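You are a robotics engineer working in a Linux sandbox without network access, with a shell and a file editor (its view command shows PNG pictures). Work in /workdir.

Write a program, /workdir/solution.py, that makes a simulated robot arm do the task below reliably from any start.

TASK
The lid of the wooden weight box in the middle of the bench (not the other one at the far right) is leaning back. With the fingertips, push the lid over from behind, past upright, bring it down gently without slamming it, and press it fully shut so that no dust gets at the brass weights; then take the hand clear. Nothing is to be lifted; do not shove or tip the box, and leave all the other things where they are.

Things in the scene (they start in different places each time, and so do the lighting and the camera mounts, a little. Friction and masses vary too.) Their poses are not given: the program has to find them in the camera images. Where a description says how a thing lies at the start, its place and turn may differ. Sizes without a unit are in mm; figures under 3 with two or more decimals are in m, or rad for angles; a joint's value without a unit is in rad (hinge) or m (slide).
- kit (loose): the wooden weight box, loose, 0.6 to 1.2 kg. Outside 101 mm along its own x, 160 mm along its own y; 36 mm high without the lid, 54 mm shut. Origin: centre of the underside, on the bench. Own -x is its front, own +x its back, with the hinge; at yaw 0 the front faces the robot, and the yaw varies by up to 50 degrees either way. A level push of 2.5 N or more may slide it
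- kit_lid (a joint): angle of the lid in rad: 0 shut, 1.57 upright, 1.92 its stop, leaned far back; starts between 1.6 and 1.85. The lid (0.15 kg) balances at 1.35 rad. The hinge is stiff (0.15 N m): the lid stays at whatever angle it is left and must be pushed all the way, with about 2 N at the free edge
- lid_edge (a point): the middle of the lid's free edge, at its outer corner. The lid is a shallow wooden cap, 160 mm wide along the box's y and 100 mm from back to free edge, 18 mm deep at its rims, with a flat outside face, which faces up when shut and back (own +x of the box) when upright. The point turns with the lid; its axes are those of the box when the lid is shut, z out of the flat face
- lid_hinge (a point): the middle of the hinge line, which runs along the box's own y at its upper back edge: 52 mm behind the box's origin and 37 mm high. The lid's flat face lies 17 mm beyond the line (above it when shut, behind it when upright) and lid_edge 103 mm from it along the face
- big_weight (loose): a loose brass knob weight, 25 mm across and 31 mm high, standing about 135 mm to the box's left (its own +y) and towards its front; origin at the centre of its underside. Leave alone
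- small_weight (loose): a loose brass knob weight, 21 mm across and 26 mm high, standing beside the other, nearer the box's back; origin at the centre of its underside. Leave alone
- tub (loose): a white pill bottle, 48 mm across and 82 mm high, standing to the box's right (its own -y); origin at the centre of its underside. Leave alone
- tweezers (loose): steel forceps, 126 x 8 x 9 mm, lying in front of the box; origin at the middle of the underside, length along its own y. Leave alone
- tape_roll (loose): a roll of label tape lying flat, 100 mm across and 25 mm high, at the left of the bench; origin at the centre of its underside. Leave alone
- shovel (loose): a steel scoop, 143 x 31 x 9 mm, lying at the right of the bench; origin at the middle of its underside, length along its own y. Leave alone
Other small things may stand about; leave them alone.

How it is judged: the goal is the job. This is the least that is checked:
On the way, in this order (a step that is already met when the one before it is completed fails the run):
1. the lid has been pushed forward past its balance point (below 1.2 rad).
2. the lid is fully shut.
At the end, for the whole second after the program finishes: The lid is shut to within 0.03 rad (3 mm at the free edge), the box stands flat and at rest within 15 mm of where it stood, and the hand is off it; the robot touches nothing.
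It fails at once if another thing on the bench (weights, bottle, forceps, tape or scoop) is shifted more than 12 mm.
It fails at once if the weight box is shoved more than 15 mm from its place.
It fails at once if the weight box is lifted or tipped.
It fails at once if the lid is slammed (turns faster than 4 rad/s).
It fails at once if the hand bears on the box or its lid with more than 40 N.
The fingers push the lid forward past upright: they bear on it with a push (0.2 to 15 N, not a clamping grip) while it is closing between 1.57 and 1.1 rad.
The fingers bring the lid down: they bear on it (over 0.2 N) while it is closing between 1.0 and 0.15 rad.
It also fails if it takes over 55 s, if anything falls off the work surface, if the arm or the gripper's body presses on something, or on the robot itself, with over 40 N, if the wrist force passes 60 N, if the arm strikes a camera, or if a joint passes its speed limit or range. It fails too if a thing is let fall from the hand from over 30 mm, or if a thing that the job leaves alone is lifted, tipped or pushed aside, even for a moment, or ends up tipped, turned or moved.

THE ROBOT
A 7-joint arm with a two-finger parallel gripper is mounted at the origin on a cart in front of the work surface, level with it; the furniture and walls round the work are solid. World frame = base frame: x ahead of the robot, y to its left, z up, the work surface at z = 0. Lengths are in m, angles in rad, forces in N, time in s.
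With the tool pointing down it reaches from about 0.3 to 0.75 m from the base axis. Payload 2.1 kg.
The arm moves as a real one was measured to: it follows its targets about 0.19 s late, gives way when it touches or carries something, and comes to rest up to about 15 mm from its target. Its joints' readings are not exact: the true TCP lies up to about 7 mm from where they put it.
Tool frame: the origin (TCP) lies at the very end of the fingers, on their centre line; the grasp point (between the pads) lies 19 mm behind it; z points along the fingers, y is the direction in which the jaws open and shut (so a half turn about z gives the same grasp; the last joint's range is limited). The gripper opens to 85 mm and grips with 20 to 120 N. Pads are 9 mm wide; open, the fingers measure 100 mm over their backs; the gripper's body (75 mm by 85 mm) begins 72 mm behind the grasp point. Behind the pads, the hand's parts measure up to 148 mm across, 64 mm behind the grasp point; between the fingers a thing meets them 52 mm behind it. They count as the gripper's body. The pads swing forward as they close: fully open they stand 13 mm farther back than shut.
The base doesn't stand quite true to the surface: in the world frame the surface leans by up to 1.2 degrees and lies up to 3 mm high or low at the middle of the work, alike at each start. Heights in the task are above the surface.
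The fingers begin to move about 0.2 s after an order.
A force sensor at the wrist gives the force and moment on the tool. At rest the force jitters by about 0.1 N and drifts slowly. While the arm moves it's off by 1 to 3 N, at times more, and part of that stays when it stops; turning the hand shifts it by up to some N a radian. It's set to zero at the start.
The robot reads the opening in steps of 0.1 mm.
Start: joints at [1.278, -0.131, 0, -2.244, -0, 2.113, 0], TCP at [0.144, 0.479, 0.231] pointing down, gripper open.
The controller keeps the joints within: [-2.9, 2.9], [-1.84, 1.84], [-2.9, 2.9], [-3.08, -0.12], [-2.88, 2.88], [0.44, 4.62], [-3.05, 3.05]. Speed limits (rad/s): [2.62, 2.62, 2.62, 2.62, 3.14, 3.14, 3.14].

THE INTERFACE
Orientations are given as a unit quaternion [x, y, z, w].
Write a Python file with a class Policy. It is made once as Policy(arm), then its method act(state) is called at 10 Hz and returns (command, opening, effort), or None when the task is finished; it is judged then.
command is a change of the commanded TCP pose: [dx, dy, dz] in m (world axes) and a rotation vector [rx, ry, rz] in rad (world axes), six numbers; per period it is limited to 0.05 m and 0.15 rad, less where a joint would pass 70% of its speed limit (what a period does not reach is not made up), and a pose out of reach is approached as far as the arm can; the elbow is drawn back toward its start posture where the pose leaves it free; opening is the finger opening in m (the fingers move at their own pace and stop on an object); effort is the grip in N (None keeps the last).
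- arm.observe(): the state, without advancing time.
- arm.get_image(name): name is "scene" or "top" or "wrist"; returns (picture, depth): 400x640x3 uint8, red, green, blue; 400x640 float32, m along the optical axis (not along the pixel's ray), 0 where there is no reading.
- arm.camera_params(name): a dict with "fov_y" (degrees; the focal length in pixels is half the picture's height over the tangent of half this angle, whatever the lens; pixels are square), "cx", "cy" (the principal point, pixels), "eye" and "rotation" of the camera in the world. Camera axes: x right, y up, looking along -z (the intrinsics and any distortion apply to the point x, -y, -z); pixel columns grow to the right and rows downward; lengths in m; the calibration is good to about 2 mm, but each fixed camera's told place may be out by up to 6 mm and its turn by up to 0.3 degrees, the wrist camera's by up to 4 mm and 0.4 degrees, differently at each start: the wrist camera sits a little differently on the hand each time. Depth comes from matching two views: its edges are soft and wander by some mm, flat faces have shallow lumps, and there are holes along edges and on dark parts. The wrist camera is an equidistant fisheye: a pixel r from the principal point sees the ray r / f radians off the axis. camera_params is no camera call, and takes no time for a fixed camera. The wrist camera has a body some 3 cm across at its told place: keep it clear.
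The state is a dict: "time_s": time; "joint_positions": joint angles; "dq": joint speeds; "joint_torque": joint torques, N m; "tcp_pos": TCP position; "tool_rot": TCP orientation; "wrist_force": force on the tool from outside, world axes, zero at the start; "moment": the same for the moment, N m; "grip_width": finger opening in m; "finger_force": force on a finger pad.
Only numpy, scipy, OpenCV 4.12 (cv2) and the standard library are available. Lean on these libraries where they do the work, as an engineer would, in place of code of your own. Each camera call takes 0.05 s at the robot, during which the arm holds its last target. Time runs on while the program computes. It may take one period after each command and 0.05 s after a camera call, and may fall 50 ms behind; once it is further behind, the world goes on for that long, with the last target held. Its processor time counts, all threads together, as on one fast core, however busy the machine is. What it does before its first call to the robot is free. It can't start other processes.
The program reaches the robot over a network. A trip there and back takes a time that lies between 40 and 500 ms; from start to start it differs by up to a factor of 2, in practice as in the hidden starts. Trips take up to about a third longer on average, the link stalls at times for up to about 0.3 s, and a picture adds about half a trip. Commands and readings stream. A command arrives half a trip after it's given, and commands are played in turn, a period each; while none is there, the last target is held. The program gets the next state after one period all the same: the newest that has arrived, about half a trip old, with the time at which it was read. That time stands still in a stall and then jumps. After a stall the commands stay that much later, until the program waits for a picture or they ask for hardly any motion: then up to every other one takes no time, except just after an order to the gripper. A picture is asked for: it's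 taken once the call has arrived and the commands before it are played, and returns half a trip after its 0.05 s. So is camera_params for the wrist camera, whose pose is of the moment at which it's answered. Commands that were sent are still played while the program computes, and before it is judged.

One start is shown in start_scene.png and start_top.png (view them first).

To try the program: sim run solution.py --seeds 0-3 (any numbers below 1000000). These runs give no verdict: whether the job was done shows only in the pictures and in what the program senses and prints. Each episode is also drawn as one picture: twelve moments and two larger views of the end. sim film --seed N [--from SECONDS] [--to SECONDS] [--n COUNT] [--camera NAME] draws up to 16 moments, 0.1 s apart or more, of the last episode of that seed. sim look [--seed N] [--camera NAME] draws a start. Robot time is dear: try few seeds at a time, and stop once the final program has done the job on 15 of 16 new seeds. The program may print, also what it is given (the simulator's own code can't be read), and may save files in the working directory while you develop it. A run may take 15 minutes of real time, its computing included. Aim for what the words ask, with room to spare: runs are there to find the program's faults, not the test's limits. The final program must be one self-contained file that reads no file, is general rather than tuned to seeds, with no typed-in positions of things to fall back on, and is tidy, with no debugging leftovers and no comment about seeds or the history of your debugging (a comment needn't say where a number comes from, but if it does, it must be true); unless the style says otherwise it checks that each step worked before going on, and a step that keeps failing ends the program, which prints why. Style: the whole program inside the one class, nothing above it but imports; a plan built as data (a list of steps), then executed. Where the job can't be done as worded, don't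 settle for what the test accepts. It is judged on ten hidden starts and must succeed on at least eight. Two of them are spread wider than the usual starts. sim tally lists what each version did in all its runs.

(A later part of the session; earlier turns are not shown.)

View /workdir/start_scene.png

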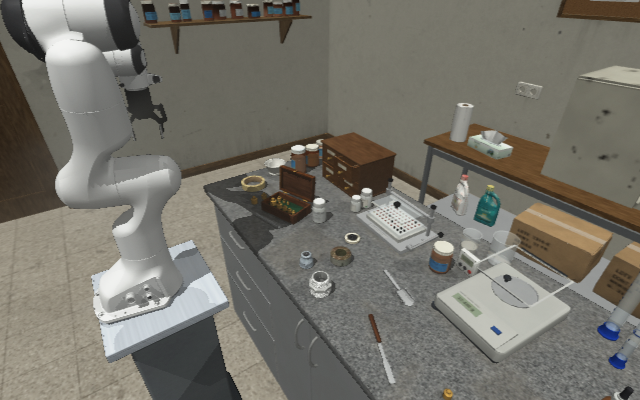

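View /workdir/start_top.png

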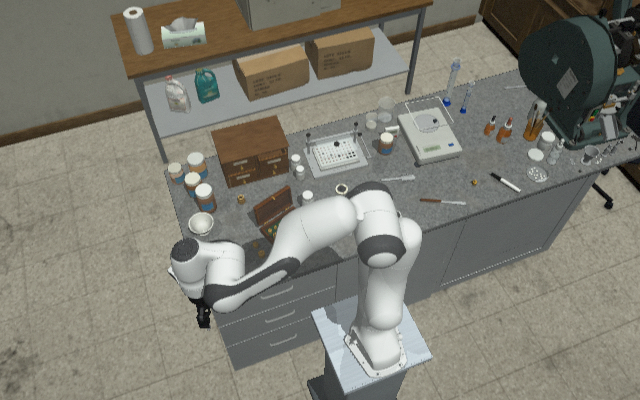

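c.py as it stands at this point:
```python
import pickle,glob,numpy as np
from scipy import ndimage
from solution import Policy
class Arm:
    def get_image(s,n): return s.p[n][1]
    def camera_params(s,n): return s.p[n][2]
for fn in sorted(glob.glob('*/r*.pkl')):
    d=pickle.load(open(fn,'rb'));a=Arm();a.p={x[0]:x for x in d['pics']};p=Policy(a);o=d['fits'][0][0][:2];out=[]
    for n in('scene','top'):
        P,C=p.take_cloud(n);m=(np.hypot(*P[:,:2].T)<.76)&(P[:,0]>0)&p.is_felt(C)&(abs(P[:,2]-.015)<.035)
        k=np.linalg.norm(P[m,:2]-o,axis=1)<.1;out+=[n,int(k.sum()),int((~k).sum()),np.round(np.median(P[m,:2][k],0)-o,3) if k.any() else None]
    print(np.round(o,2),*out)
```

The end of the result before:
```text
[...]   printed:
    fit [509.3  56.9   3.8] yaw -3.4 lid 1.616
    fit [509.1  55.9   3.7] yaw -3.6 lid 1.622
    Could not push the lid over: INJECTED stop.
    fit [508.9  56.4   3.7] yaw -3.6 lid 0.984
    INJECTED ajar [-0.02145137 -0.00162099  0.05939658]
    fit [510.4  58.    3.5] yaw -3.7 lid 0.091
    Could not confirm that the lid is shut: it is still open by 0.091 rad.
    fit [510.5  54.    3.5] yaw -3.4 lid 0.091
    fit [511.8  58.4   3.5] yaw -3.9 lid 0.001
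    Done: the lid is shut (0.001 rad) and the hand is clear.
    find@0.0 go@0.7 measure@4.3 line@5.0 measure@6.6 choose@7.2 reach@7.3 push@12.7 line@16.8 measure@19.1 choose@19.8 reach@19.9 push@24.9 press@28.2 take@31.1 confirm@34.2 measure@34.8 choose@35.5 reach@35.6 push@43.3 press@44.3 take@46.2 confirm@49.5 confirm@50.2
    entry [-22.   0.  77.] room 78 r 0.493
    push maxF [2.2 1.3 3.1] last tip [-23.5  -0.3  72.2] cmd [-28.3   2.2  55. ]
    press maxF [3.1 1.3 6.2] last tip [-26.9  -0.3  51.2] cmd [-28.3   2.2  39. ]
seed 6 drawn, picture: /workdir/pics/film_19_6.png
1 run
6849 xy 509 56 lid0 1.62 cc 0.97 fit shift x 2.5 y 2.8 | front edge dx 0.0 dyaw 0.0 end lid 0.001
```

```bash
cd /workdir; cat solution.py; mv d/r* old/; cat solution.py dbg_tail.py > dbg.py; sim run dbg.py --seeds 100-107 | grep -v -e drawn -e printed -e find@; python3 mv.py 0
```

View /workdir/b.png

```text
import cv2
import numpy as np
from scipy import ndimage
from scipy.optimize import least_squares
from scipy.spatial.transform import Rotation


class Policy:
    """Shuts the lid of the weight box with the closed fingertips.

    The fixed cameras find the box roughly; a model of box and lid is then fitted to the wrist
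    camera's depth. The fingers go down behind the lid, follow its arc about the hinge and press
    it home, and a last picture confirms that it is shut. Lengths are in m, angles in rad.
    """

    PERIOD = 0.1
    TIME_LIMIT = 51.0
    REACH = 0.76

    # Solids as (low corner, high corner). The tray is in the box's frame; the lid is in a frame
    # at the hinge that has the box's axes when the lid is shut.
    TRAY = ((-0.0505, -0.080, 0.0), (0.0505, 0.080, 0.036))
    TRAY_HOLLOW = ((-0.0425, -0.072, 0.014), (0.0425, 0.072, 1.0))
    LID = ((-0.103, -0.080, -0.001), (-0.002, 0.080, 0.017))
    LID_HOLLOW = ((-0.095, -0.072, -1.0), (-0.010, 0.072, 0.012))
    LID_BACKED = ((-0.103, -0.080, -0.001), (-0.002, 0.080, 0.040))
    BOX_SPACE = ((-0.058, -0.088, 0.006), (0.112, 0.088, 0.150))
    HINGE = np.array([0.052, 0.0, 0.037])
    LID_LENGTH = 0.103
    LID_FACE = 0.017
    SHUT_ANGLE = 0.02
    ALLOWED_SHIFT = 0.015

    # Envelope of the closed hand, pointing down, about the TCP and in the box's axes.
    HAND = (((-0.008, -0.015, 0.0), (0.008, 0.015, 1.0)),
            ((-0.018, -0.045, 0.050), (0.018, 0.045, 1.0)),
            ((-0.020, -0.074, 0.075), (0.020, 0.074, 1.0)),
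            ((-0.045, -0.074, 0.090), (0.045, 0.074, 1.0)))
    FINGER_HALF_WIDTH = 0.005
    OPEN = 0.085
    GRIP = 20.0

    VIEW_HEIGHT = 0.24
    HOVER_HEIGHT = 0.175
    # (lid angles, values). The fingertips start near the free edge, where the push is least, and
    # slip towards the hinge, so that their friction holds the box down instead of lifting it.
    PUSH_RADIUS = ((0.0, 1.1, 1.45, 1.75), (0.078, 0.080, 0.084, 0.091))
    LID_SPEED = ((0.9, 1.3), (0.35, 0.22))
    PRESS_FROM_ANGLE = 0.06
    PRESS_SPEED = 0.010
    PRESS_FORCE = 5.0
    PRESS_DEPTH = 0.030     # how far the target may go below the shut lid's face
    BUMP_FORCE = 5.0
    JAM_FORCE = 10.0

    def __init__(self, arm):
        self.arm = arm
        self.state = None
        self.hand_speed = 0.0
        self.target = None          # commanded TCP position
        self.target_turn = None     # commanded TCP orientation
        self.opening = self.OPEN
        self.spot = None            # rough place of the box
        self.origin = None          # measured pose of the box
        self.axes = None
        self.lid_angle = None
        self.first_origin = None    # where the box stood before it was touched
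        self.surroundings = None    # points on other things, in the box's frame
        self.entry = None           # where the fingertips wait behind the lid, in the box's frame
        self.free_force = None      # wrist force with nothing touched
        self.stopping = False

        # (step, what it does, step to go back to if it fails, tries)
        self.plan = [
            ("find the box", self.find_box, "find the box", 3),
            ("go over the box", self.go_over_box, "go over the box", 2),
            ("measure the box", self.measure_box, "find the box", 3),
            ("line up with the box", self.go_to_view, "line up with the box", 2),
            ("measure the lid", self.measure_lid, "line up with the box", 3),
            ("choose a way in", self.choose_entry, "line up with the box", 2),
            ("reach behind the lid", self.reach_behind_lid, "line up with the box", 3),
            ("push the lid over", self.push_lid_over, "line up with the box", 3),
            ("press the lid shut", self.press_lid, "line up with the box", 3),
            ("take the hand clear", self.go_to_view, "take the hand clear", 2),
            ("confirm that the lid is shut", self.check_shut, "measure the lid", 3),
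            ("confirm that the box stayed put", self.check_place, None, 1),
        ]
        self.program = self.execute()

    def act(self, state):
        last, self.state = self.state, state
        turn = Rotation.from_quat(state["tool_rot"])
        if last is None:
            self.target, self.target_turn = np.array(state["tcp_pos"]), turn
        elif state["time_s"] > last["time_s"]:
            # A turn counts as the movement of a point 0.2 m from the TCP, such as the camera.
            moved = (np.linalg.norm(state["tcp_pos"] - last["tcp_pos"])
                     + 0.2 * (turn * Rotation.from_quat(last["tool_rot"]).inv()).magnitude())
            self.hand_speed = moved / (state["time_s"] - last["time_s"])
        if state["time_s"] > self.TIME_LIMIT and not self.stopping:
            self.program = self.give_up("out of time")
        return next(self.program, None)

    def execute(self):
        """Runs the plan. A step yields commands and returns None, or the reason why it failed."""
        names = [step[0] for step in self.plan]
        failures = dict.fromkeys(names, 0)
        index = 0
        while index < len(self.plan):
            name, step, back_to, tries = self.plan[index]
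            fault = yield from step()
            if fault is None:
                index += 1
                continue
            failures[name] += 1
            print(f"Could not {name}: {fault}.")
            if failures[name] >= tries:
                yield from self.give_up(f"no tries left to {name}")
                return
            index = names.index(back_to)
        print(f"Done: the lid is shut ({self.lid_angle:.3f} rad) and the hand is clear.")

    def give_up(self, reason):
        self.stopping = True
        print(f"Stopped: {reason}.")
        yield from self.rise()

    # ---- steps

    def find_box(self):
        """Finds the place within reach where green felt and brown wood lie together."""
        views = [self.take_cloud(name) for name in ("scene", "top")]
        points, colours = (np.concatenate(part) for part in zip(*views))
        yield self.hold()
        near = (np.hypot(*points[:, :2].T) < self.REACH) & (points[:, 0] > 0)
        felt = points[near & self.is_felt(colours) & (abs(points[:, 2] - 0.015) < 0.035), :2]
        wood = points[near & self.is_wood(colours) & (abs(points[:, 2] - 0.06) < 0.08), :2]
        edges = np.arange(-self.REACH, self.REACH, 0.01)
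        felt_map, wood_map = (
            ndimage.gaussian_filter(np.histogram2d(*part.T, bins=(edges, edges))[0], 4)
            for part in (felt, wood))
        peak = np.unravel_index(np.argmax(felt_map * np.sqrt(wood_map)), felt_map.shape)
        felt = felt[np.linalg.norm(felt - edges[list(peak)], axis=1) < 0.10]
        if len(felt) < 10:
            return "no green-lined wooden box is in sight"
        self.spot = np.median(felt, axis=0)

    def go_over_box(self):
        goal = np.r_[self.spot + (0.02, 0.0), self.VIEW_HEIGHT]
        yield from self.move(goal, self.pointing_down(0.0), speed=0.22)
        return (yield from self.settle(goal, 0.025))

    def measure_box(self):
        points, colours = self.take_cloud("wrist")
        yield self.hold()
        near = np.linalg.norm(points[:, :2] - self.spot, axis=1) < 0.15
        felt = points[near & self.is_felt(colours) & (abs(points[:, 2] - 0.015) < 0.03)]
        if len(felt) < 300:
            return "its lining is not in the wrist picture"
        return self.fit_box(points, felt[:, :2].mean(axis=0), np.radians(np.arange(-88, 89, 8)))

    def go_to_view(self):
        """Goes to where the camera sees box, lid and what is behind them between the fingers."""
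        yield from self.rise()
        self.opening = self.OPEN
        goal = self.to_world((0.03, 0.0, self.VIEW_HEIGHT))
        yield from self.move(goal, self.pointing_down(self.box_yaw()), speed=0.12, at_least=0.8)
        return (yield from self.settle(goal, 0.025))

    def measure_lid(self):
        points, _ = self.take_cloud("wrist")
        yield self.hold()
        return self.fit_box(points, self.origin[:2], [self.box_yaw()])

    def choose_entry(self):
        """Picks a free place behind the lid, as near to its middle as the surroundings allow."""
        yield self.hold()
        outward = self.lid_turn(min(self.lid_angle, np.pi / 2)).apply((0, 0, 1))
        options = []
        for side in (0.0, -0.015, 0.015, -0.03, 0.03):
            for gap in (0.016, 0.011):
                entry = self.touch_point(self.lid_angle, side) + gap * outward
                room = self.room_for_hand(entry)
                spare_reach = self.REACH + 0.015 - np.hypot(*self.to_world(entry)[:2])
                options.append((min(room, spare_reach, 0.010), entry))
        room, self.entry = max(options, key=lambda option: option[0])
        if room <= 0:
            return "there is no room within reach for the fingers behind the lid"

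    def reach_behind_lid(self):
        if self.first_origin is None:
            self.first_origin = self.origin
        self.opening = 0.0
        hover = self.to_world((*self.entry[:2], self.HOVER_HEIGHT))
        yield from self.move(hover, speed=0.10, at_least=1.0)
        fault = yield from self.settle(hover, 0.004)
        if fault:
            return fault
        if self.state["grip_width"] > 0.005:
            return "the fingers did not close"
        self.free_force = yield from self.mean_force()
        goal = self.to_world(self.entry)
        offset = self.target - hover
        if not (yield from self.move(goal + offset, speed=0.04, force_limit=self.BUMP_FORCE)):
            return "the fingers met something on the way down"
        return (yield from self.settle(goal, 0.004))

    def push_lid_over(self):
        """Follows the lid's arc, trimming out the arm's error across the path as it goes."""
        side = self.entry[1]
        angles = [self.lid_angle]
        while angles[-1] > self.PRESS_FROM_ANGLE:
            angles.append(angles[-1] - np.interp(angles[-1], *self.LID_SPEED) * self.PERIOD)
        arc = [self.touch_point(angle, side) for angle in angles]
        path = np.vstack([np.linspace(self.entry, arc[0], 8, endpoint=False), arc])
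        tangents = np.gradient(path, axis=0)
        tangents /= np.linalg.norm(tangents, axis=1, keepdims=True) + 1e-9
        trim = self.to_box(self.target) - self.entry
        for point in path:
            tip = self.to_box(self.state["tcp_pos"])
            nearest = np.argmin(np.linalg.norm(path - tip, axis=1))
            error = path[nearest] - tip
            error -= tangents[nearest] * (error @ tangents[nearest])
            if np.linalg.norm(error) > 0.015:
                return "the fingertips strayed from the lid's arc"
            if np.linalg.norm(self.contact_force()) > self.JAM_FORCE:
                return "the lid resists too much"
            # Running a little low is left alone: raising the fingers would drag the box upwards.
            beyond_slack = error - np.clip(error, -0.002, (0.002, 0.002, 0.005))
            trim = np.clip(trim + 0.07 * beyond_slack, -0.015, 0.015)
            yield self.command(self.to_world(point + trim))

    def press_lid(self):
        """Goes straight down until the lid bears firmly on the box."""
        up = self.axes.apply((0, 0, 1))
        shut_height = self.HINGE[2] + self.LID_FACE
        firm = 0
        while firm < 3:
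            force = self.contact_force() @ up
            stalled = self.hand_speed < self.PRESS_SPEED / 2
            if force > (self.PRESS_FORCE if stalled else self.JAM_FORCE):
                firm += 1
                yield self.hold()
            elif self.to_box(self.target)[2] > shut_height - self.PRESS_DEPTH:
                firm = 0
                yield self.command(self.target - up * self.PRESS_SPEED * self.PERIOD)
            else:
                return "no firm stop was felt"
        excess = self.to_box(self.state["tcp_pos"])[2] - shut_height
        if abs(excess) > 0.012:
            return f"the fingertips stopped {excess * 1000:+.0f} mm from the shut lid's height"

    def check_shut(self):
        fault = yield from self.measure_lid()
        if fault is None and self.lid_angle > self.SHUT_ANGLE:
            return f"it is still open by {self.lid_angle:.3f} rad"
        return fault

    def check_place(self):
        yield self.hold()
        shift = np.linalg.norm(self.origin - self.first_origin)
        if shift > self.ALLOWED_SHIFT:
            return f"it has moved by {shift * 1000:.0f} mm"

    # ---- motion

    def command(self, position, turn=None):
        turn = self.target_turn if turn is None else turn
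        change = np.r_[position - self.target, (turn * self.target_turn.inv()).as_rotvec()]
        self.target, self.target_turn = np.array(position), turn
        return change, self.opening, self.GRIP

    def hold(self):
        return self.command(self.target)

    def move(self, goal, turn=None, speed=0.1, at_least=0.4, force_limit=np.inf):
        """Moves smoothly along a line; returns False if it broke off at the force limit."""
        start, start_turn = self.target, self.target_turn
        rotation = np.zeros(3) if turn is None else (turn * start_turn.inv()).as_rotvec()
        duration = max(np.linalg.norm(goal - start) / speed, np.linalg.norm(rotation) / 0.6, at_least)
        for phase in np.linspace(0, 1, int(np.ceil(duration / self.PERIOD)) + 1)[1:]:
            if force_limit < np.inf and np.linalg.norm(self.contact_force()) > force_limit:
                return False
            share = phase ** 2 * (3 - 2 * phase)
            yield self.command(start + share * (goal - start),
                               Rotation.from_rotvec(share * rotation) * start_turn)
        return True

    def settle(self, goal, tolerance):
        """Waits for the arm to rest at the goal, nudging the target while it rests short of it."""
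        resting = 0
        for tick in range(45):
            error = goal - self.state["tcp_pos"]
            arrived = np.linalg.norm(error) < tolerance
            resting = resting + 1 if arrived and self.hand_speed < 0.004 else 0
            if resting >= 2 and tick >= 4:     # the readings lag behind the commands
                return None
            nudge = np.clip(0.1 * error, -0.001, 0.001) * (self.hand_speed < 0.010 and not arrived)
            yield self.command(self.target + nudge)
        return f"the hand did not come to rest there ({np.linalg.norm(error) * 1000:.0f} mm off)"

    def rise(self):
        """Lifts the hand above the lid's sweep, if it is lower than that."""
        if self.target[2] < self.HOVER_HEIGHT - 0.02:
            yield from self.move(np.r_[self.target[:2], self.HOVER_HEIGHT], speed=0.09)

    def mean_force(self):
        readings = []
        for _ in range(3):
            readings.append(self.state["wrist_force"])
            yield self.hold()
        return np.mean(readings, axis=0)

    def contact_force(self):
        return self.state["wrist_force"] - self.free_force

    # ---- geometry

    @staticmethod
    def pointing_down(yaw):
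        return Rotation.from_euler("xz", (np.pi, yaw))

    @staticmethod
    def lid_turn(angle):
        return Rotation.from_rotvec((0.0, angle, 0.0))

    def box_yaw(self):
        return self.axes.as_euler("ZYX")[0]

    def to_world(self, point):
        return self.origin + self.axes.apply(point)

    def to_box(self, point):
        return self.axes.apply(point - self.origin, inverse=True)

    def touch_point(self, angle, side):
        """The TCP, in the box's frame, at which the upright fingers touch the lid from behind."""
        radius = np.interp(angle, *self.PUSH_RADIUS)
        point, edge = self.HINGE + self.lid_turn(angle).apply(
            [(-radius, side, self.LID_FACE), (-self.LID_LENGTH, side, self.LID_FACE)])
        point[0] = max(point[0], edge[0]) + self.FINGER_HALF_WIDTH * np.sin(angle)
        return point

    def room_for_hand(self, tip):
        """Distance from the hand to other things, passing over a few stray depth readings."""
        gaps = np.min([self.solid_distance(self.surroundings - tip, part) for part in self.HAND], axis=0)
        return np.sort(gaps)[4] if len(gaps) > 4 else np.inf

    @staticmethod
    def solid_distance(points, solid):
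        """Signed distance of the points from a cuboid, negative inside."""
        beyond = np.maximum(np.subtract(solid[0], points), np.subtract(points, solid[1]))
        return np.linalg.norm(np.maximum(beyond, 0), axis=1) + np.minimum(beyond.max(axis=1), 0)

    def model_distances(self, points, angle, backed=False):
        """Signed distances from the tray and from the lid, of points in the box's frame.

        A backed lid is thickened outwards, so that points on the inside of an open lid are not
        drawn to its hidden outer face.
        """
        on_lid = (points - self.HINGE) @ self.lid_turn(angle).as_matrix()
        lid = self.LID_BACKED if backed else self.LID
        return [np.maximum(self.solid_distance(part, outside), -self.solid_distance(part, hollow))
                for part, outside, hollow in ((points, self.TRAY, self.TRAY_HOLLOW),
                                              (on_lid, lid, self.LID_HOLLOW))]

    # ---- vision

    def take_cloud(self, name):
        """World points and their HSV colours from one camera."""
        picture, depth = self.arm.get_image(name)
        camera = self.arm.camera_params(name)
        valid = depth > 0
        if name == "wrist":
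            depth = cv2.medianBlur(depth, 3)
            jump = cv2.morphologyEx(depth, cv2.MORPH_GRADIENT, np.ones((3, 3), np.uint8))
            valid &= (depth > 0) & (jump < 0.008)
        rows, columns = np.nonzero(valid)
        focal = depth.shape[0] / 2 / np.tan(np.radians(camera["fov_y"]) / 2)
        x, y = (columns - camera["cx"]) / focal, (rows - camera["cy"]) / focal
        if name == "wrist":
            off_axis = np.hypot(x, y) + 1e-9
            x, y = np.array([x, y]) * np.tan(off_axis) / off_axis
        rays = np.column_stack([x, -y, -np.ones_like(x)])
        points = Rotation.from_quat(camera["rotation"]).apply(rays * depth[valid, None])
        return points + camera["eye"], cv2.cvtColor(picture, cv2.COLOR_RGB2HSV)[valid]

    @staticmethod
    def is_felt(colours):
        hue, saturation, value = colours.T
        return (hue > 45) & (hue < 88) & (saturation > 60) & (value > 20)

    @staticmethod
    def is_wood(colours):
        hue, saturation, value = colours.T
        return ((hue < 18) | (hue > 172)) & (saturation > 80) & (value > 15)

    @staticmethod
    def thin(points, count):
        return points[::max(1, len(points) // count)]

    def fit_bench(self, points, centre):
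        """A point of the bench under the centre, and the bench's tilt; None if it is not seen."""
        offsets = points - np.r_[centre, 0.0]
        bench = self.thin(offsets[(np.hypot(*offsets[:, :2].T) < 0.25) & (abs(offsets[:, 2]) < 0.03)], 3000)
        if len(bench) < 500:
            return None
        plane = least_squares(lambda p: bench[:, :2] @ p[:2] + p[2] - bench[:, 2],
                              (0.0, 0.0, np.median(bench[:, 2])), loss="cauchy", f_scale=0.001).x
        tilt = Rotation.align_vectors([(-plane[0], -plane[1], 1.0)], [(0.0, 0.0, 1.0)])[0]
        return np.r_[centre, plane[2]], tilt

    def fit_box(self, points, centre, yaws):
        """Fits place, yaw and lid angle to the points; returns the reason if they do not fit."""
        bench = self.fit_bench(points, centre)
        if bench is None:
            return "the bench is not in the wrist picture"
        base, tilt = bench
        points = tilt.apply(points - base, inverse=True)
        points = points[(points[:, 2] > 0.006) & (points[:, 2] < self.VIEW_HEIGHT - 0.04)
                        & (np.hypot(*points[:, :2].T) < 0.25)]

        def placed(pose, cloud):
            return (cloud - (pose[0], pose[1], pose[4])) @ Rotation.from_euler("z", pose[2]).as_matrix()

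        def misfit(pose, cloud, backed=False):
            surface = np.minimum(*self.model_distances(placed(pose, cloud), pose[3], backed))
            return np.r_[surface, pose[4]]

        sample = self.thin(points[np.hypot(*points[:, :2].T) < 0.13], 500)
        guesses = [(0.0, 0.0, yaw, angle, 0.0) for yaw in yaws for angle in np.arange(0, 1.95, 0.12)]
        pose = min(guesses, key=lambda guess: np.minimum(abs(misfit(guess, sample)), 0.012).sum())
        for margin, scale, count in ((0.015, 0.005, 1000), (0.005, 0.002, 1500), (0.0, 0.001, 2500)):
            inside = self.solid_distance(placed(pose, points), self.BOX_SPACE) < margin
            own = self.thin(points[inside], count)
            if len(own) < 500:
                return "too little of the box is seen"
            backed = margin > 0 and pose[3] > 1.45
            pose = least_squares(misfit, pose, args=(own, backed), loss="cauchy", f_scale=scale,
                                 x_scale=(1, 1, 10, 10, 1), ftol=1e-5, max_nfev=25).x

        on_tray, on_lid = (abs(d) < 0.003 for d in self.model_distances(placed(pose, own), pose[3]))
        if np.mean(on_tray | on_lid) < 0.6 or np.mean(on_lid) < 0.1:
            return "what is seen does not match the box and its lid"
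        self.origin = base + tilt.apply((pose[0], pose[1], pose[4]))
        self.axes = tilt * Rotation.from_euler("z", pose[2])
        self.lid_angle = pose[3]
        points = placed(pose, points)
        others = (np.minimum(*self.model_distances(points, pose[3])) > 0.012) & (points[:, 2] > 0.06)
        self.surroundings = points[others]
        return None
seed 100: ran (28.6 s, 0.17 s of it while the program computed)
  peaks (forces smoothed over 0.04 s; joint_speed as a share of its limit): {'wrist_N': 7.48, 'joint_speed': 0.25}
    fit [495.5  68.9   2.5] yaw -63.1 lid 1.679
    fit [499.6  69.5   2.2] yaw -62.9 lid 1.690
    fit [500.4  70.    2. ] yaw -59.9 lid -0.000
    Done: the lid is shut (-0.000 rad) and the hand is clear.
    entry [102.   0. 124.] room 119 r 0.551
    push maxF [2.4 1.8 3.6] last tip [-15.1   0.4  77.2] cmd [-26.9  -2.9  55.2]
    press maxF [1.5 1.5 6.9] last tip [-24.8  -0.7  52.8] cmd [-26.9  -2.9  41.2]
seed 101: ran (32.64 s, 0.14 s of it while the program computed)
  peaks (forces smoothed over 0.04 s; joint_speed as a share of its limit): {'wrist_N': 8.4, 'joint_speed': 0.23}
    fit [549.1 -34.2   3.7] yaw 28.5 lid 1.834
    fit [548.  -33.2   4. ] yaw 28.3 lid 1.844
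    fit [552.  -33.6   3.7] yaw 28.2 lid 0.001
    Done: the lid is shut (0.001 rad) and the hand is clear.
    entry [117.   0. 120.] room 51 r 0.655
    push maxF [3.1 0.7 4.1] last tip [-9.2 -0.5 74.1] cmd [-24.9  -1.9  55.8]
    press maxF [1.7 0.9 6.8] last tip [-21.8   0.5  50.1] cmd [-24.9  -1.9  36.8]
seed 102: ran (27.38 s, 0.13 s of it while the program computed)
  peaks (forces smoothed over 0.04 s; joint_speed as a share of its limit): {'wrist_N': 7.81, 'joint_speed': 0.19}
    fit [447.3 109.2  -1.4] yaw -21.0 lid 1.723
    fit [446.6 108.9  -1.6] yaw -20.8 lid 1.723
    fit [449.6 109.9  -1.7] yaw -21.2 lid -0.001
    Done: the lid is shut (-0.001 rad) and the hand is clear.
    entry [105.   0. 124.] room 134 r 0.552
    push maxF [2.6 1.7 3.5] last tip [-10.    0.8  77.2] cmd [-25.    2.4  57.8]
    press maxF [1.6 1.2 6.4] last tip [-19.6   0.2  56.7] cmd [-25.    2.4  45.8]
seed 103: ran (26.69 s, 0.13 s of it while the program computed)
  peaks (forces smoothed over 0.04 s; joint_speed as a share of its limit): {'wrist_N': 6.72, 'joint_speed': 0.25}
    fit [451.6 -82.8   1.6] yaw 40.2 lid 1.583
    fit [448.3 -79.4   2.2] yaw 39.8 lid 1.587
    fit [446.2 -79.4   2.1] yaw 41.7 lid 0.000
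    Done: the lid is shut (0.000 rad) and the hand is clear.
    entry [ 92.   0. 124.] room 134 r 0.515
    push maxF [2.3 1.5 3.3] last tip [-11.4   0.7  76.5] cmd [-22.    4.2  57.2]
    press maxF [1.5 1.5 6.1] last tip [-20.8   1.1  52.1] cmd [-22.    4.2  42.2]
seed 104: ran (29.42 s, 0.23 s of it while the program computed)
  peaks (forces smoothed over 0.04 s; joint_speed as a share of its limit): {'wrist_N': 7.08, 'joint_speed': 0.23}
    fit [524.   13.7   2.4] yaw -32.9 lid 1.770
    fit [522.7  12.1   1.9] yaw -32.7 lid 1.767
    fit [525.3  12.    1.7] yaw -33.3 lid 0.000
    Done: the lid is shut (0.000 rad) and the hand is clear.
    entry [110.   0. 123.] room 94 r 0.619
    push maxF [3. 2. 4.] last tip [-11.8   1.8  76.4] cmd [-24.9  -1.8  56. ]
    press maxF [1.5 1.3 5.5] last tip [-23.3   0.2  52.6] cmd [-24.9  -1.8  41. ]
seed 105: ran (27.92 s, 0.12 s of it while the program computed)
  peaks (forces smoothed over 0.04 s; joint_speed as a share of its limit): {'wrist_N': 7.83, 'joint_speed': 0.19}
    fit [562.3 153.6   0.8] yaw 7.2 lid 1.671
    fit [561.6 155.1   0.9] yaw 7.3 lid 1.676
    fit [563.  156.8   0.8] yaw 7.2 lid -0.000
    Done: the lid is shut (-0.000 rad) and the hand is clear.
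    entry [101.   0. 124.] room 48 r 0.684
    push maxF [2.4 1.8 3.3] last tip [-11.4   1.3  71.7] cmd [-23.9  -0.5  57. ]
    press maxF [1.5 1.2 6.9] last tip [-22.   -0.1  53.8] cmd [-23.9  -0.5  40. ]
seed 106: ran (30.93 s, 0.17 s of it while the program computed)
  peaks (forces smoothed over 0.04 s; joint_speed as a share of its limit): {'wrist_N': 8.26, 'joint_speed': 0.22}
    fit [ 5.358e+02 -2.287e+02 -5.000e-01] yaw 8.7 lid 1.808
    fit [ 5.368e+02 -2.295e+02 -3.000e-01] yaw 8.7 lid 1.801
    fit [ 5.380e+02 -2.316e+02 -3.000e-01] yaw 8.0 lid 0.000
    Done: the lid is shut (0.000 rad) and the hand is clear.
    entry [113.   0. 122.] room 52 r 0.685
    push maxF [2.7 1.2 3.7] last tip [-10.5   0.2  72.8] cmd [-25.2  -0.3  55.4]
    press maxF [1.5 0.8 6.8] last tip [-21.4   1.4  54. ] cmd [-25.2  -0.3  39.4]
seed 107: ran (27.77 s, 0.24 s of it while the program computed)
  peaks (forces smoothed over 0.04 s; joint_speed as a share of its limit): {'wrist_N': 8.57, 'joint_speed': 0.2}
    fit [449.9  37.7  -0.5] yaw 14.2 lid 1.657
    fit [ 4.501e+02  3.770e+01 -1.000e-01] yaw 14.3 lid 1.658
    fit [ 4.488e+02  3.870e+01 -2.000e-01] yaw 16.9 lid -0.000
    Done: the lid is shut (-0.000 rad) and the hand is clear.
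    entry [ 99.   0. 124.] room 160 r 0.548
    push maxF [2.2 0.7 3.4] last tip [-10.3   0.9  75.4] cmd [-23.3   2.1  57.9]
    press maxF [2.4 0.8 6.8] last tip [-21.3   1.1  54.8] cmd [-23.3   2.1  43.9]
8 run
8652 xy 447 109 lid0 1.72 cc 0.94 fit shift x 2.6 y 1.8 | front edge dx -0.5 dyaw -0.7 end lid -0.001
9638 xy 448 -79 lid0 1.59 cc 0.73 fit shift x -1.8 y 0.9 | front edge dx 0.0 dyaw 0.0 end lid 0.000
2869 xy 548 -33 lid0 1.84 cc 0.85 fit shift x 2.9 y -2.5 | front edge dx -1.0 dyaw -1.3 end lid 0.001
3005 xy 500 70 lid0 1.69 cc 0.82 fit shift x -0.1 y 1.2 | front edge dx -0.5 dyaw -0.7 end lid -0.000
7133 xy 562 155 lid0 1.68 cc 0.86 fit shift x 1.5 y 1.4 | front edge dx -1.0 dyaw 0.0 end lid -0.000
7137 xy 523 12 lid0 1.77 cc 0.91 fit shift x 2.3 y 1.5 | front edge dx 0.0 dyaw 0.0 end lid 0.000
9554 xy 450 38 lid0 1.66 cc 0.90 fit shift x -1.0 y 1.1 | front edge dx 0.0 dyaw 0.0 end lid -0.000
1874 xy 537 -230 lid0 1.80 cc 0.89 fit shift x 0.7 y -2.2 | front edge dx -1.0 dyaw 0.0 end lid 0.000
```

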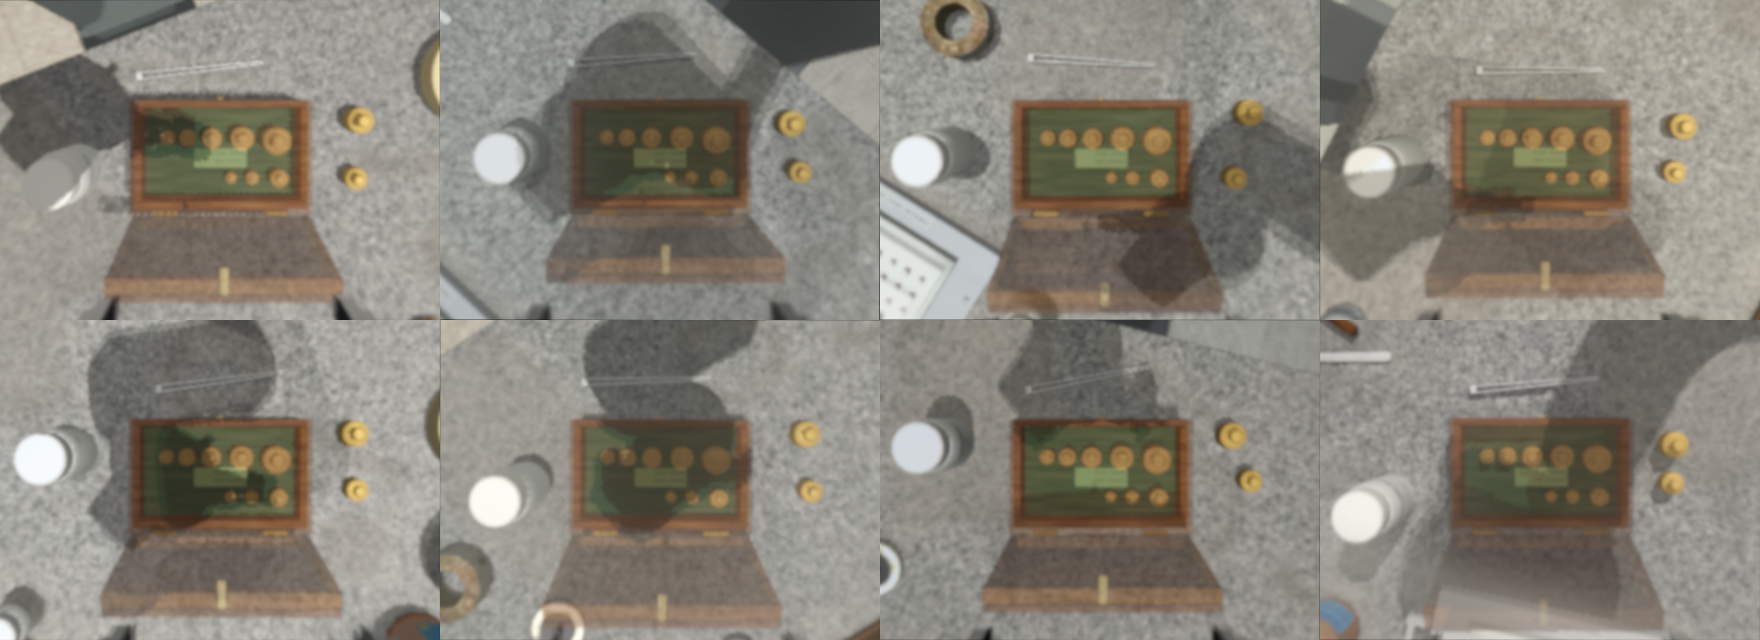

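```bash
cd /workdir; sed -i "s#'\*/r\*.pkl'#'d/r*.pkl'#" c.py; python3 c.py; cat > g.py <<'E'
import pickle,glob,numpy as np,cv2
T=[]
for fn in sorted(glob.glob('d/r*.pkl')):
    d=pickle.load(open(fn,'rb'));L=[l for l in d['log'] if l['step'][:4] in('push','pres')]
    t=np.array([l['time_s'] for l in L]);P=np.array([l['tip'] for l in L]);F=np.linalg.norm([l['F'] for l in L],axis=1)
    a=np.arctan2(P[:,2]-.037,.052-P[:,0])-.22;m=(a<1.5)&(a>.1);k=np.diff(t)>.03
    print('min F %.1f  max rate %.2f'%(F[m].min(),np.abs(np.diff(a)[k]/np.diff(t)[k]).max()))
    T.append(np.hstack([cv2.resize(d['pics'][0][1][0][130:270,220:400,::-1],None,fx=2.5,fy=2.5),cv2.resize(d['pics'][1][1][0][140:280,200:380,::-1],None,fx=2.5,fy=2.5)]))
cv2.imwrite('a.png',np.vstack([np.hstack(T[i:i+2]) for i in range(0,8,2)]))
E
python3 g.py
```

View /workdir/a.png

```text
[0.45 0.11] scene 204 1 [-0.004  0.013] top 13 0 [0.038 0.064]
[ 0.45 -0.08] scene 224 1 [ 0.02  -0.003] top 5 0 [ 0.06  -0.007]
[ 0.55 -0.03] scene 143 2 [0.022 0.006] top 261 0 [ 0.018 -0.007]
[0.5  0.07] scene 75 1 [-0.023  0.006] top 45 0 [0.041 0.016]
[0.56 0.15] scene 86 0 [0.012 0.001] top 372 0 [0.014 0.   ]
[0.52 0.01] scene 229 1 [0.003 0.017] top 39 0 [0.028 0.045]
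[0.45 0.04] scene 139 1 [ 0.021 -0.003] top 0 0 None
[ 0.54 -0.23] scene 267 1 [ 0.018 -0.003] top 77 0 [ 0.029 -0.027]
min F 1.4  max rate 0.45
min F 1.4  max rate 0.43
min F 1.3  max rate 0.47
min F 2.0  max rate 0.42
min F 1.1  max rate 0.47
min F 1.5  max rate 0.45
min F 0.7  max rate 0.46
min F 1.4  max rate 0.47
```

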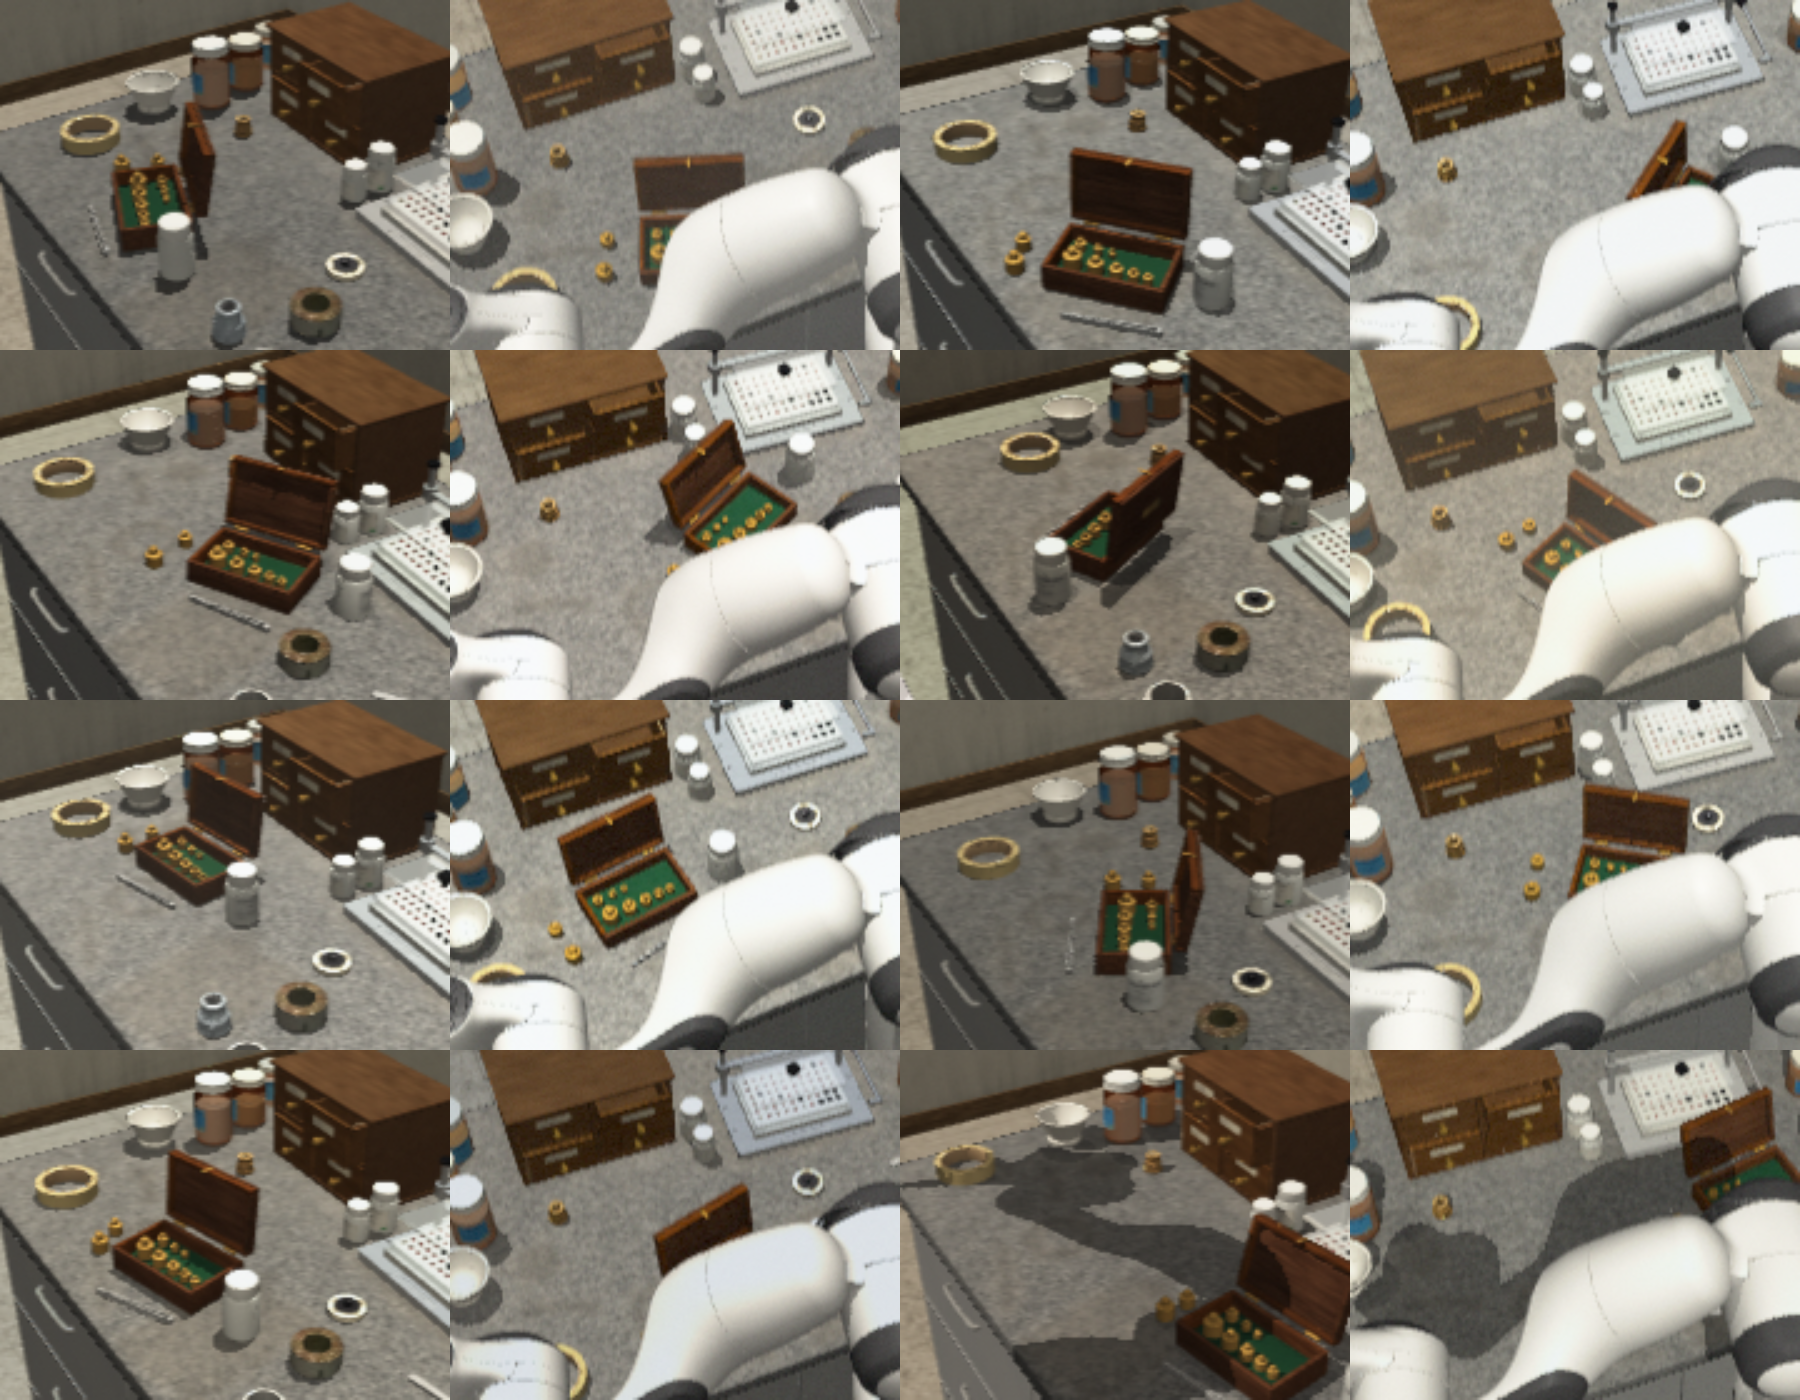

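```bash
cd /workdir; mv d/r* old/; sim run dbg.py --seeds 108-111 | grep -v -e drawn -e printed -e find@; python3 mv.py 0; sim run solution.py --seeds 112-115; sim tally; cp $(ls -t pics/*_115.png | head -1) last.png
```

View /workdir/b.png

```text
seed 108: ran (28.46 s, 0.2 s of it while the program computed)
  peaks (forces smoothed over 0.04 s; joint_speed as a share of its limit): {'wrist_N': 6.54, 'joint_speed': 0.24}
    fit [527.6 -40.7  -0.8] yaw -36.4 lid 1.716
    fit [525.7 -43.1  -1.1] yaw -36.2 lid 1.721
    fit [523.8 -45.   -1.4] yaw -38.1 lid 0.001
    Done: the lid is shut (0.001 rad) and the hand is clear.
    entry [105.   0. 124.] room 95 r 0.616
    push maxF [2.5 1.9 3.8] last tip [-12.2   1.5  76.3] cmd [-23.5  -2.3  57.3]
    press maxF [1.6 1.5 5.5] last tip [-21.8   0.   55.5] cmd [-23.5  -2.3  44.3]
seed 109: ran (31.38 s, 0.25 s of it while the program computed)
  peaks (forces smoothed over 0.04 s; joint_speed as a share of its limit): {'wrist_N': 7.22, 'joint_speed': 0.23}
    fit [529.4  88.    2.6] yaw -30.1 lid 1.768
    fit [531.   86.4   2.4] yaw -30.1 lid 1.771
    fit [532.6  83.6   2.3] yaw -30.6 lid 0.000
    Done: the lid is shut (0.000 rad) and the hand is clear.
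    entry [110.   0. 123.] room 60 r 0.628
    push maxF [2.8 1.6 3.3] last tip [-12.2   1.2  75.6] cmd [-25.1  -2.   56.3]
    press maxF [1.3 1.4 5.6] last tip [-23.8  -0.7  52.3] cmd [-25.1  -2.   40.3]
seed 110: ran (28.14 s, 0.18 s of it while the program computed)
  peaks (forces smoothed over 0.04 s; joint_speed as a share of its limit): {'wrist_N': 6.39, 'joint_speed': 0.18}
    fit [519.4  22.7   3.5] yaw 18.9 lid 1.770
    fit [519.1  24.2   3.8] yaw 19.2 lid 1.773
    fit [518.8  24.4   3.6] yaw 21.5 lid 0.001
    Done: the lid is shut (0.001 rad) and the hand is clear.
    entry [110.   0. 123.] room 68 r 0.625
    push maxF [2.6 0.8 3.7] last tip [-12.    1.6  71.6] cmd [-24.2   1.8  55.3]
    press maxF [2.  1.  6.1] last tip [-22.5   2.1  50.6] cmd [-24.2   1.8  40.3]
seed 111: ran (28.71 s, 0.11 s of it while the program computed)
  peaks (forces smoothed over 0.04 s; joint_speed as a share of its limit): {'wrist_N': 8.14, 'joint_speed': 0.25}
    fit [454.   10.    1.6] yaw 44.2 lid 1.624
    fit [452.5  12.    2. ] yaw 44.1 lid 1.639
    fit [454.8  11.7   1.9] yaw 44.1 lid -0.000
    Done: the lid is shut (-0.000 rad) and the hand is clear.
    entry [ 97.   0. 124.] room 155 r 0.531
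    push maxF [2.4 0.7 3.6] last tip [-10.9   0.5  76.6] cmd [-23.    2.8  56.7]
    press maxF [1.8 2.2 6.6] last tip [-21.    1.3  52.5] cmd [-23.    2.8  41.7]
4 run
4524 xy 452 12 lid0 1.64 cc 0.81 fit shift x 1.4 y -2.3 | front edge dx -1.0 dyaw 0.0 end lid -0.000
5072 xy 519 24 lid0 1.77 cc 0.83 fit shift x -0.4 y 0.1 | front edge dx -0.5 dyaw 0.7 end lid 0.001
5349 xy 526 -43 lid0 1.72 cc 0.97 fit shift x -0.5 y -2.4 | front edge dx 0.0 dyaw 0.0 end lid 0.001
6921 xy 531 86 lid0 1.77 cc 0.82 fit shift x 2.6 y -1.9 | front edge dx 0.0 dyaw 0.0 end lid 0.000
seed 112: ran (26.7 s, 0.17 s of it while the program computed)
  peaks (forces smoothed over 0.04 s; joint_speed as a share of its limit): {'wrist_N': 6.39, 'joint_speed': 0.26}
  printed:
    Done: the lid is shut (0.000 rad) and the hand is clear.
seed 113: ran (27.55 s, 0.21 s of it while the program computed)
  peaks (forces smoothed over 0.04 s; joint_speed as a share of its limit): {'wrist_N': 8.08, 'joint_speed': 0.23}
  printed:
    Done: the lid is shut (-0.000 rad) and the hand is clear.
seed 114: ran (30.53 s, 0.09 s of it while the program computed)
  peaks (forces smoothed over 0.04 s; joint_speed as a share of its limit): {'wrist_N': 7.46, 'joint_speed': 0.23}
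  printed:
    Done: the lid is shut (-0.001 rad) and the hand is clear.
seed 115: ran (28.35 s, 0.2 s of it while the program computed)
  peaks (forces smoothed over 0.04 s; joint_speed as a share of its limit): {'wrist_N': 6.87, 'joint_speed': 0.2}
  printed:
    Done: the lid is shut (0.000 rad) and the hand is clear.
seed 112 drawn, picture: /workdir/pics/film_35_112.png
seed 113 drawn, picture: /workdir/pics/film_35_113.png
seed 114 drawn, picture: /workdir/pics/film_35_114.png
seed 115 drawn, picture: /workdir/pics/film_35_115.png
4 run
version 1, probe.py: 4 runs, on seeds 0-3; peak wrist force 0 N, highest fall 0 mm, largest shift of a thing to be left alone 0 mm
version 2, probe.py: 4 runs, on seeds 0-3; peak wrist force 0 N, highest fall 0 mm, largest shift of a thing to be left alone 0 mm
version 3, dbg.py: 2 runs, on seeds 1-2; peak wrist force 8 N, highest fall 0 mm, largest shift of a thing to be left alone 11 mm
version 4, dbg.py: 4 runs, on seeds 2-5; peak wrist force 8 N, highest fall 0 mm, largest shift of a thing to be left alone 1 mm
version 5, dbg.py: 16 runs, on seeds 6-9,100-111; peak wrist force 9 N, highest fall 0 mm, largest shift of a thing to be left alone 0 mm
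version 6, inj.py: 1 runs, on seeds 6; peak wrist force 8 N, highest fall 0 mm, largest shift of a thing to be left alone 0 mm
version 7, solution.py as it stands: 4 runs, on seeds 112-115; peak wrist force 8 N, highest fall 0 mm, largest shift of a thing to be left alone 0 mm
```

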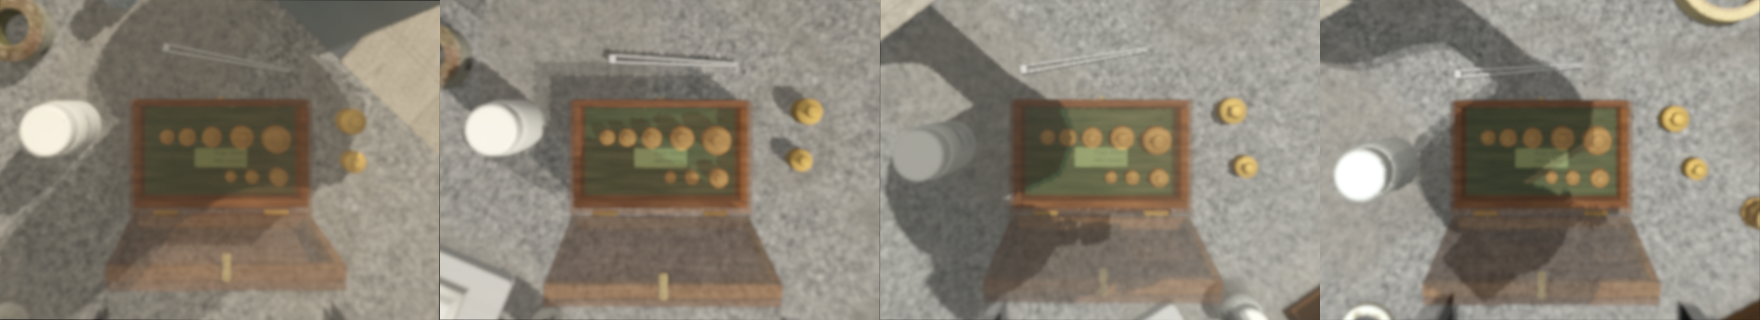

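View /workdir/last.png

```bash
cd /workdir; mkdir -p dev; for f in *.py; do [ $f != solution.py ] && mv $f dev/; done; mv d old a.png b.png dev/; rm -rf __pycache__; ls
```

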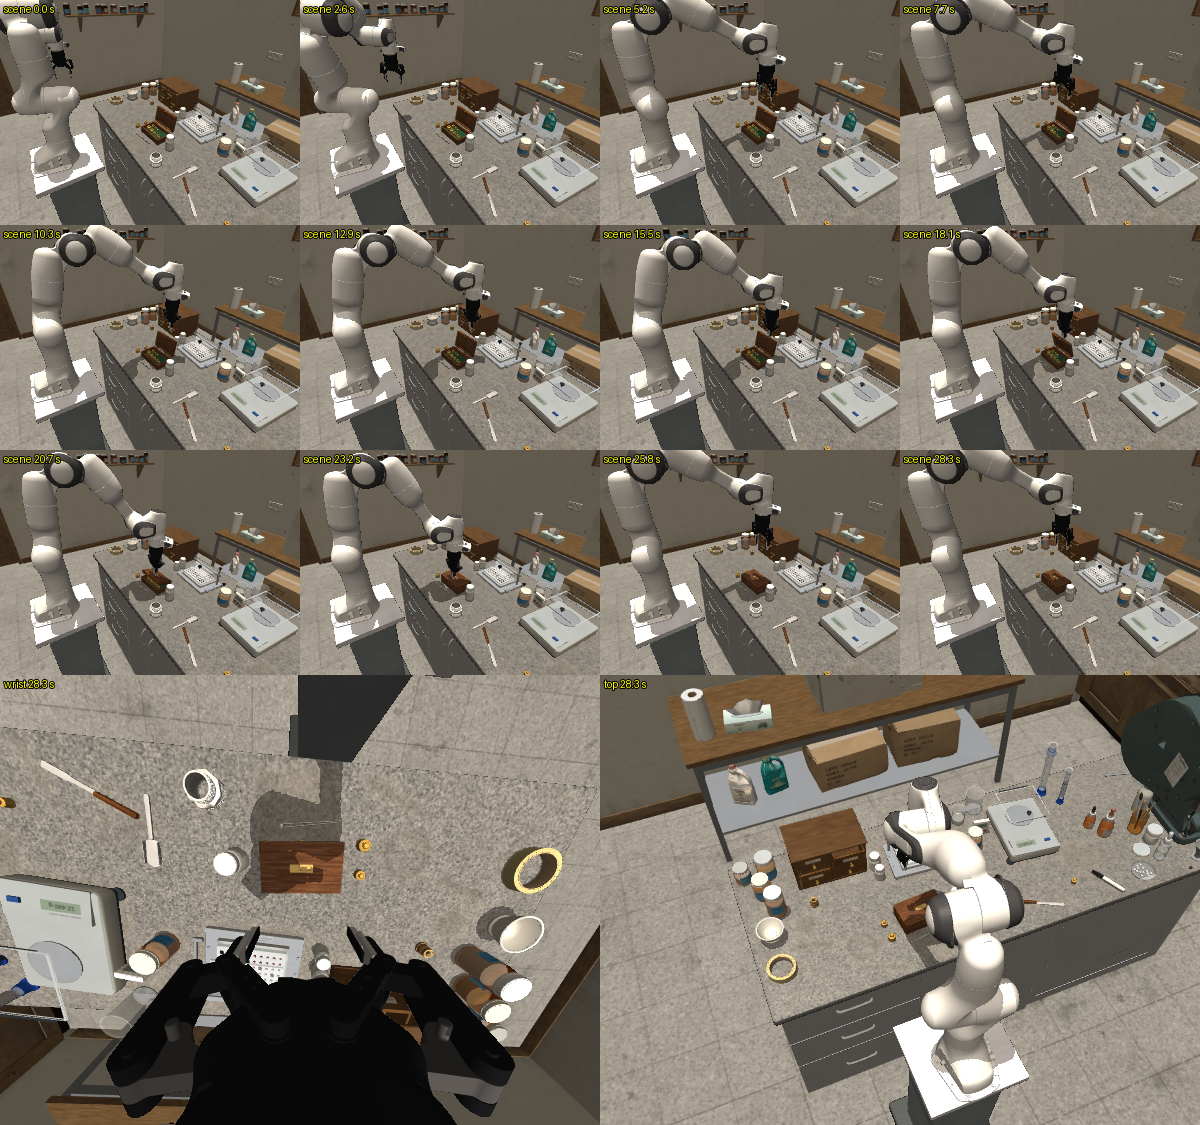

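```text
dev
last.png
pics
solution.py
start_scene.png
start_top.png
```

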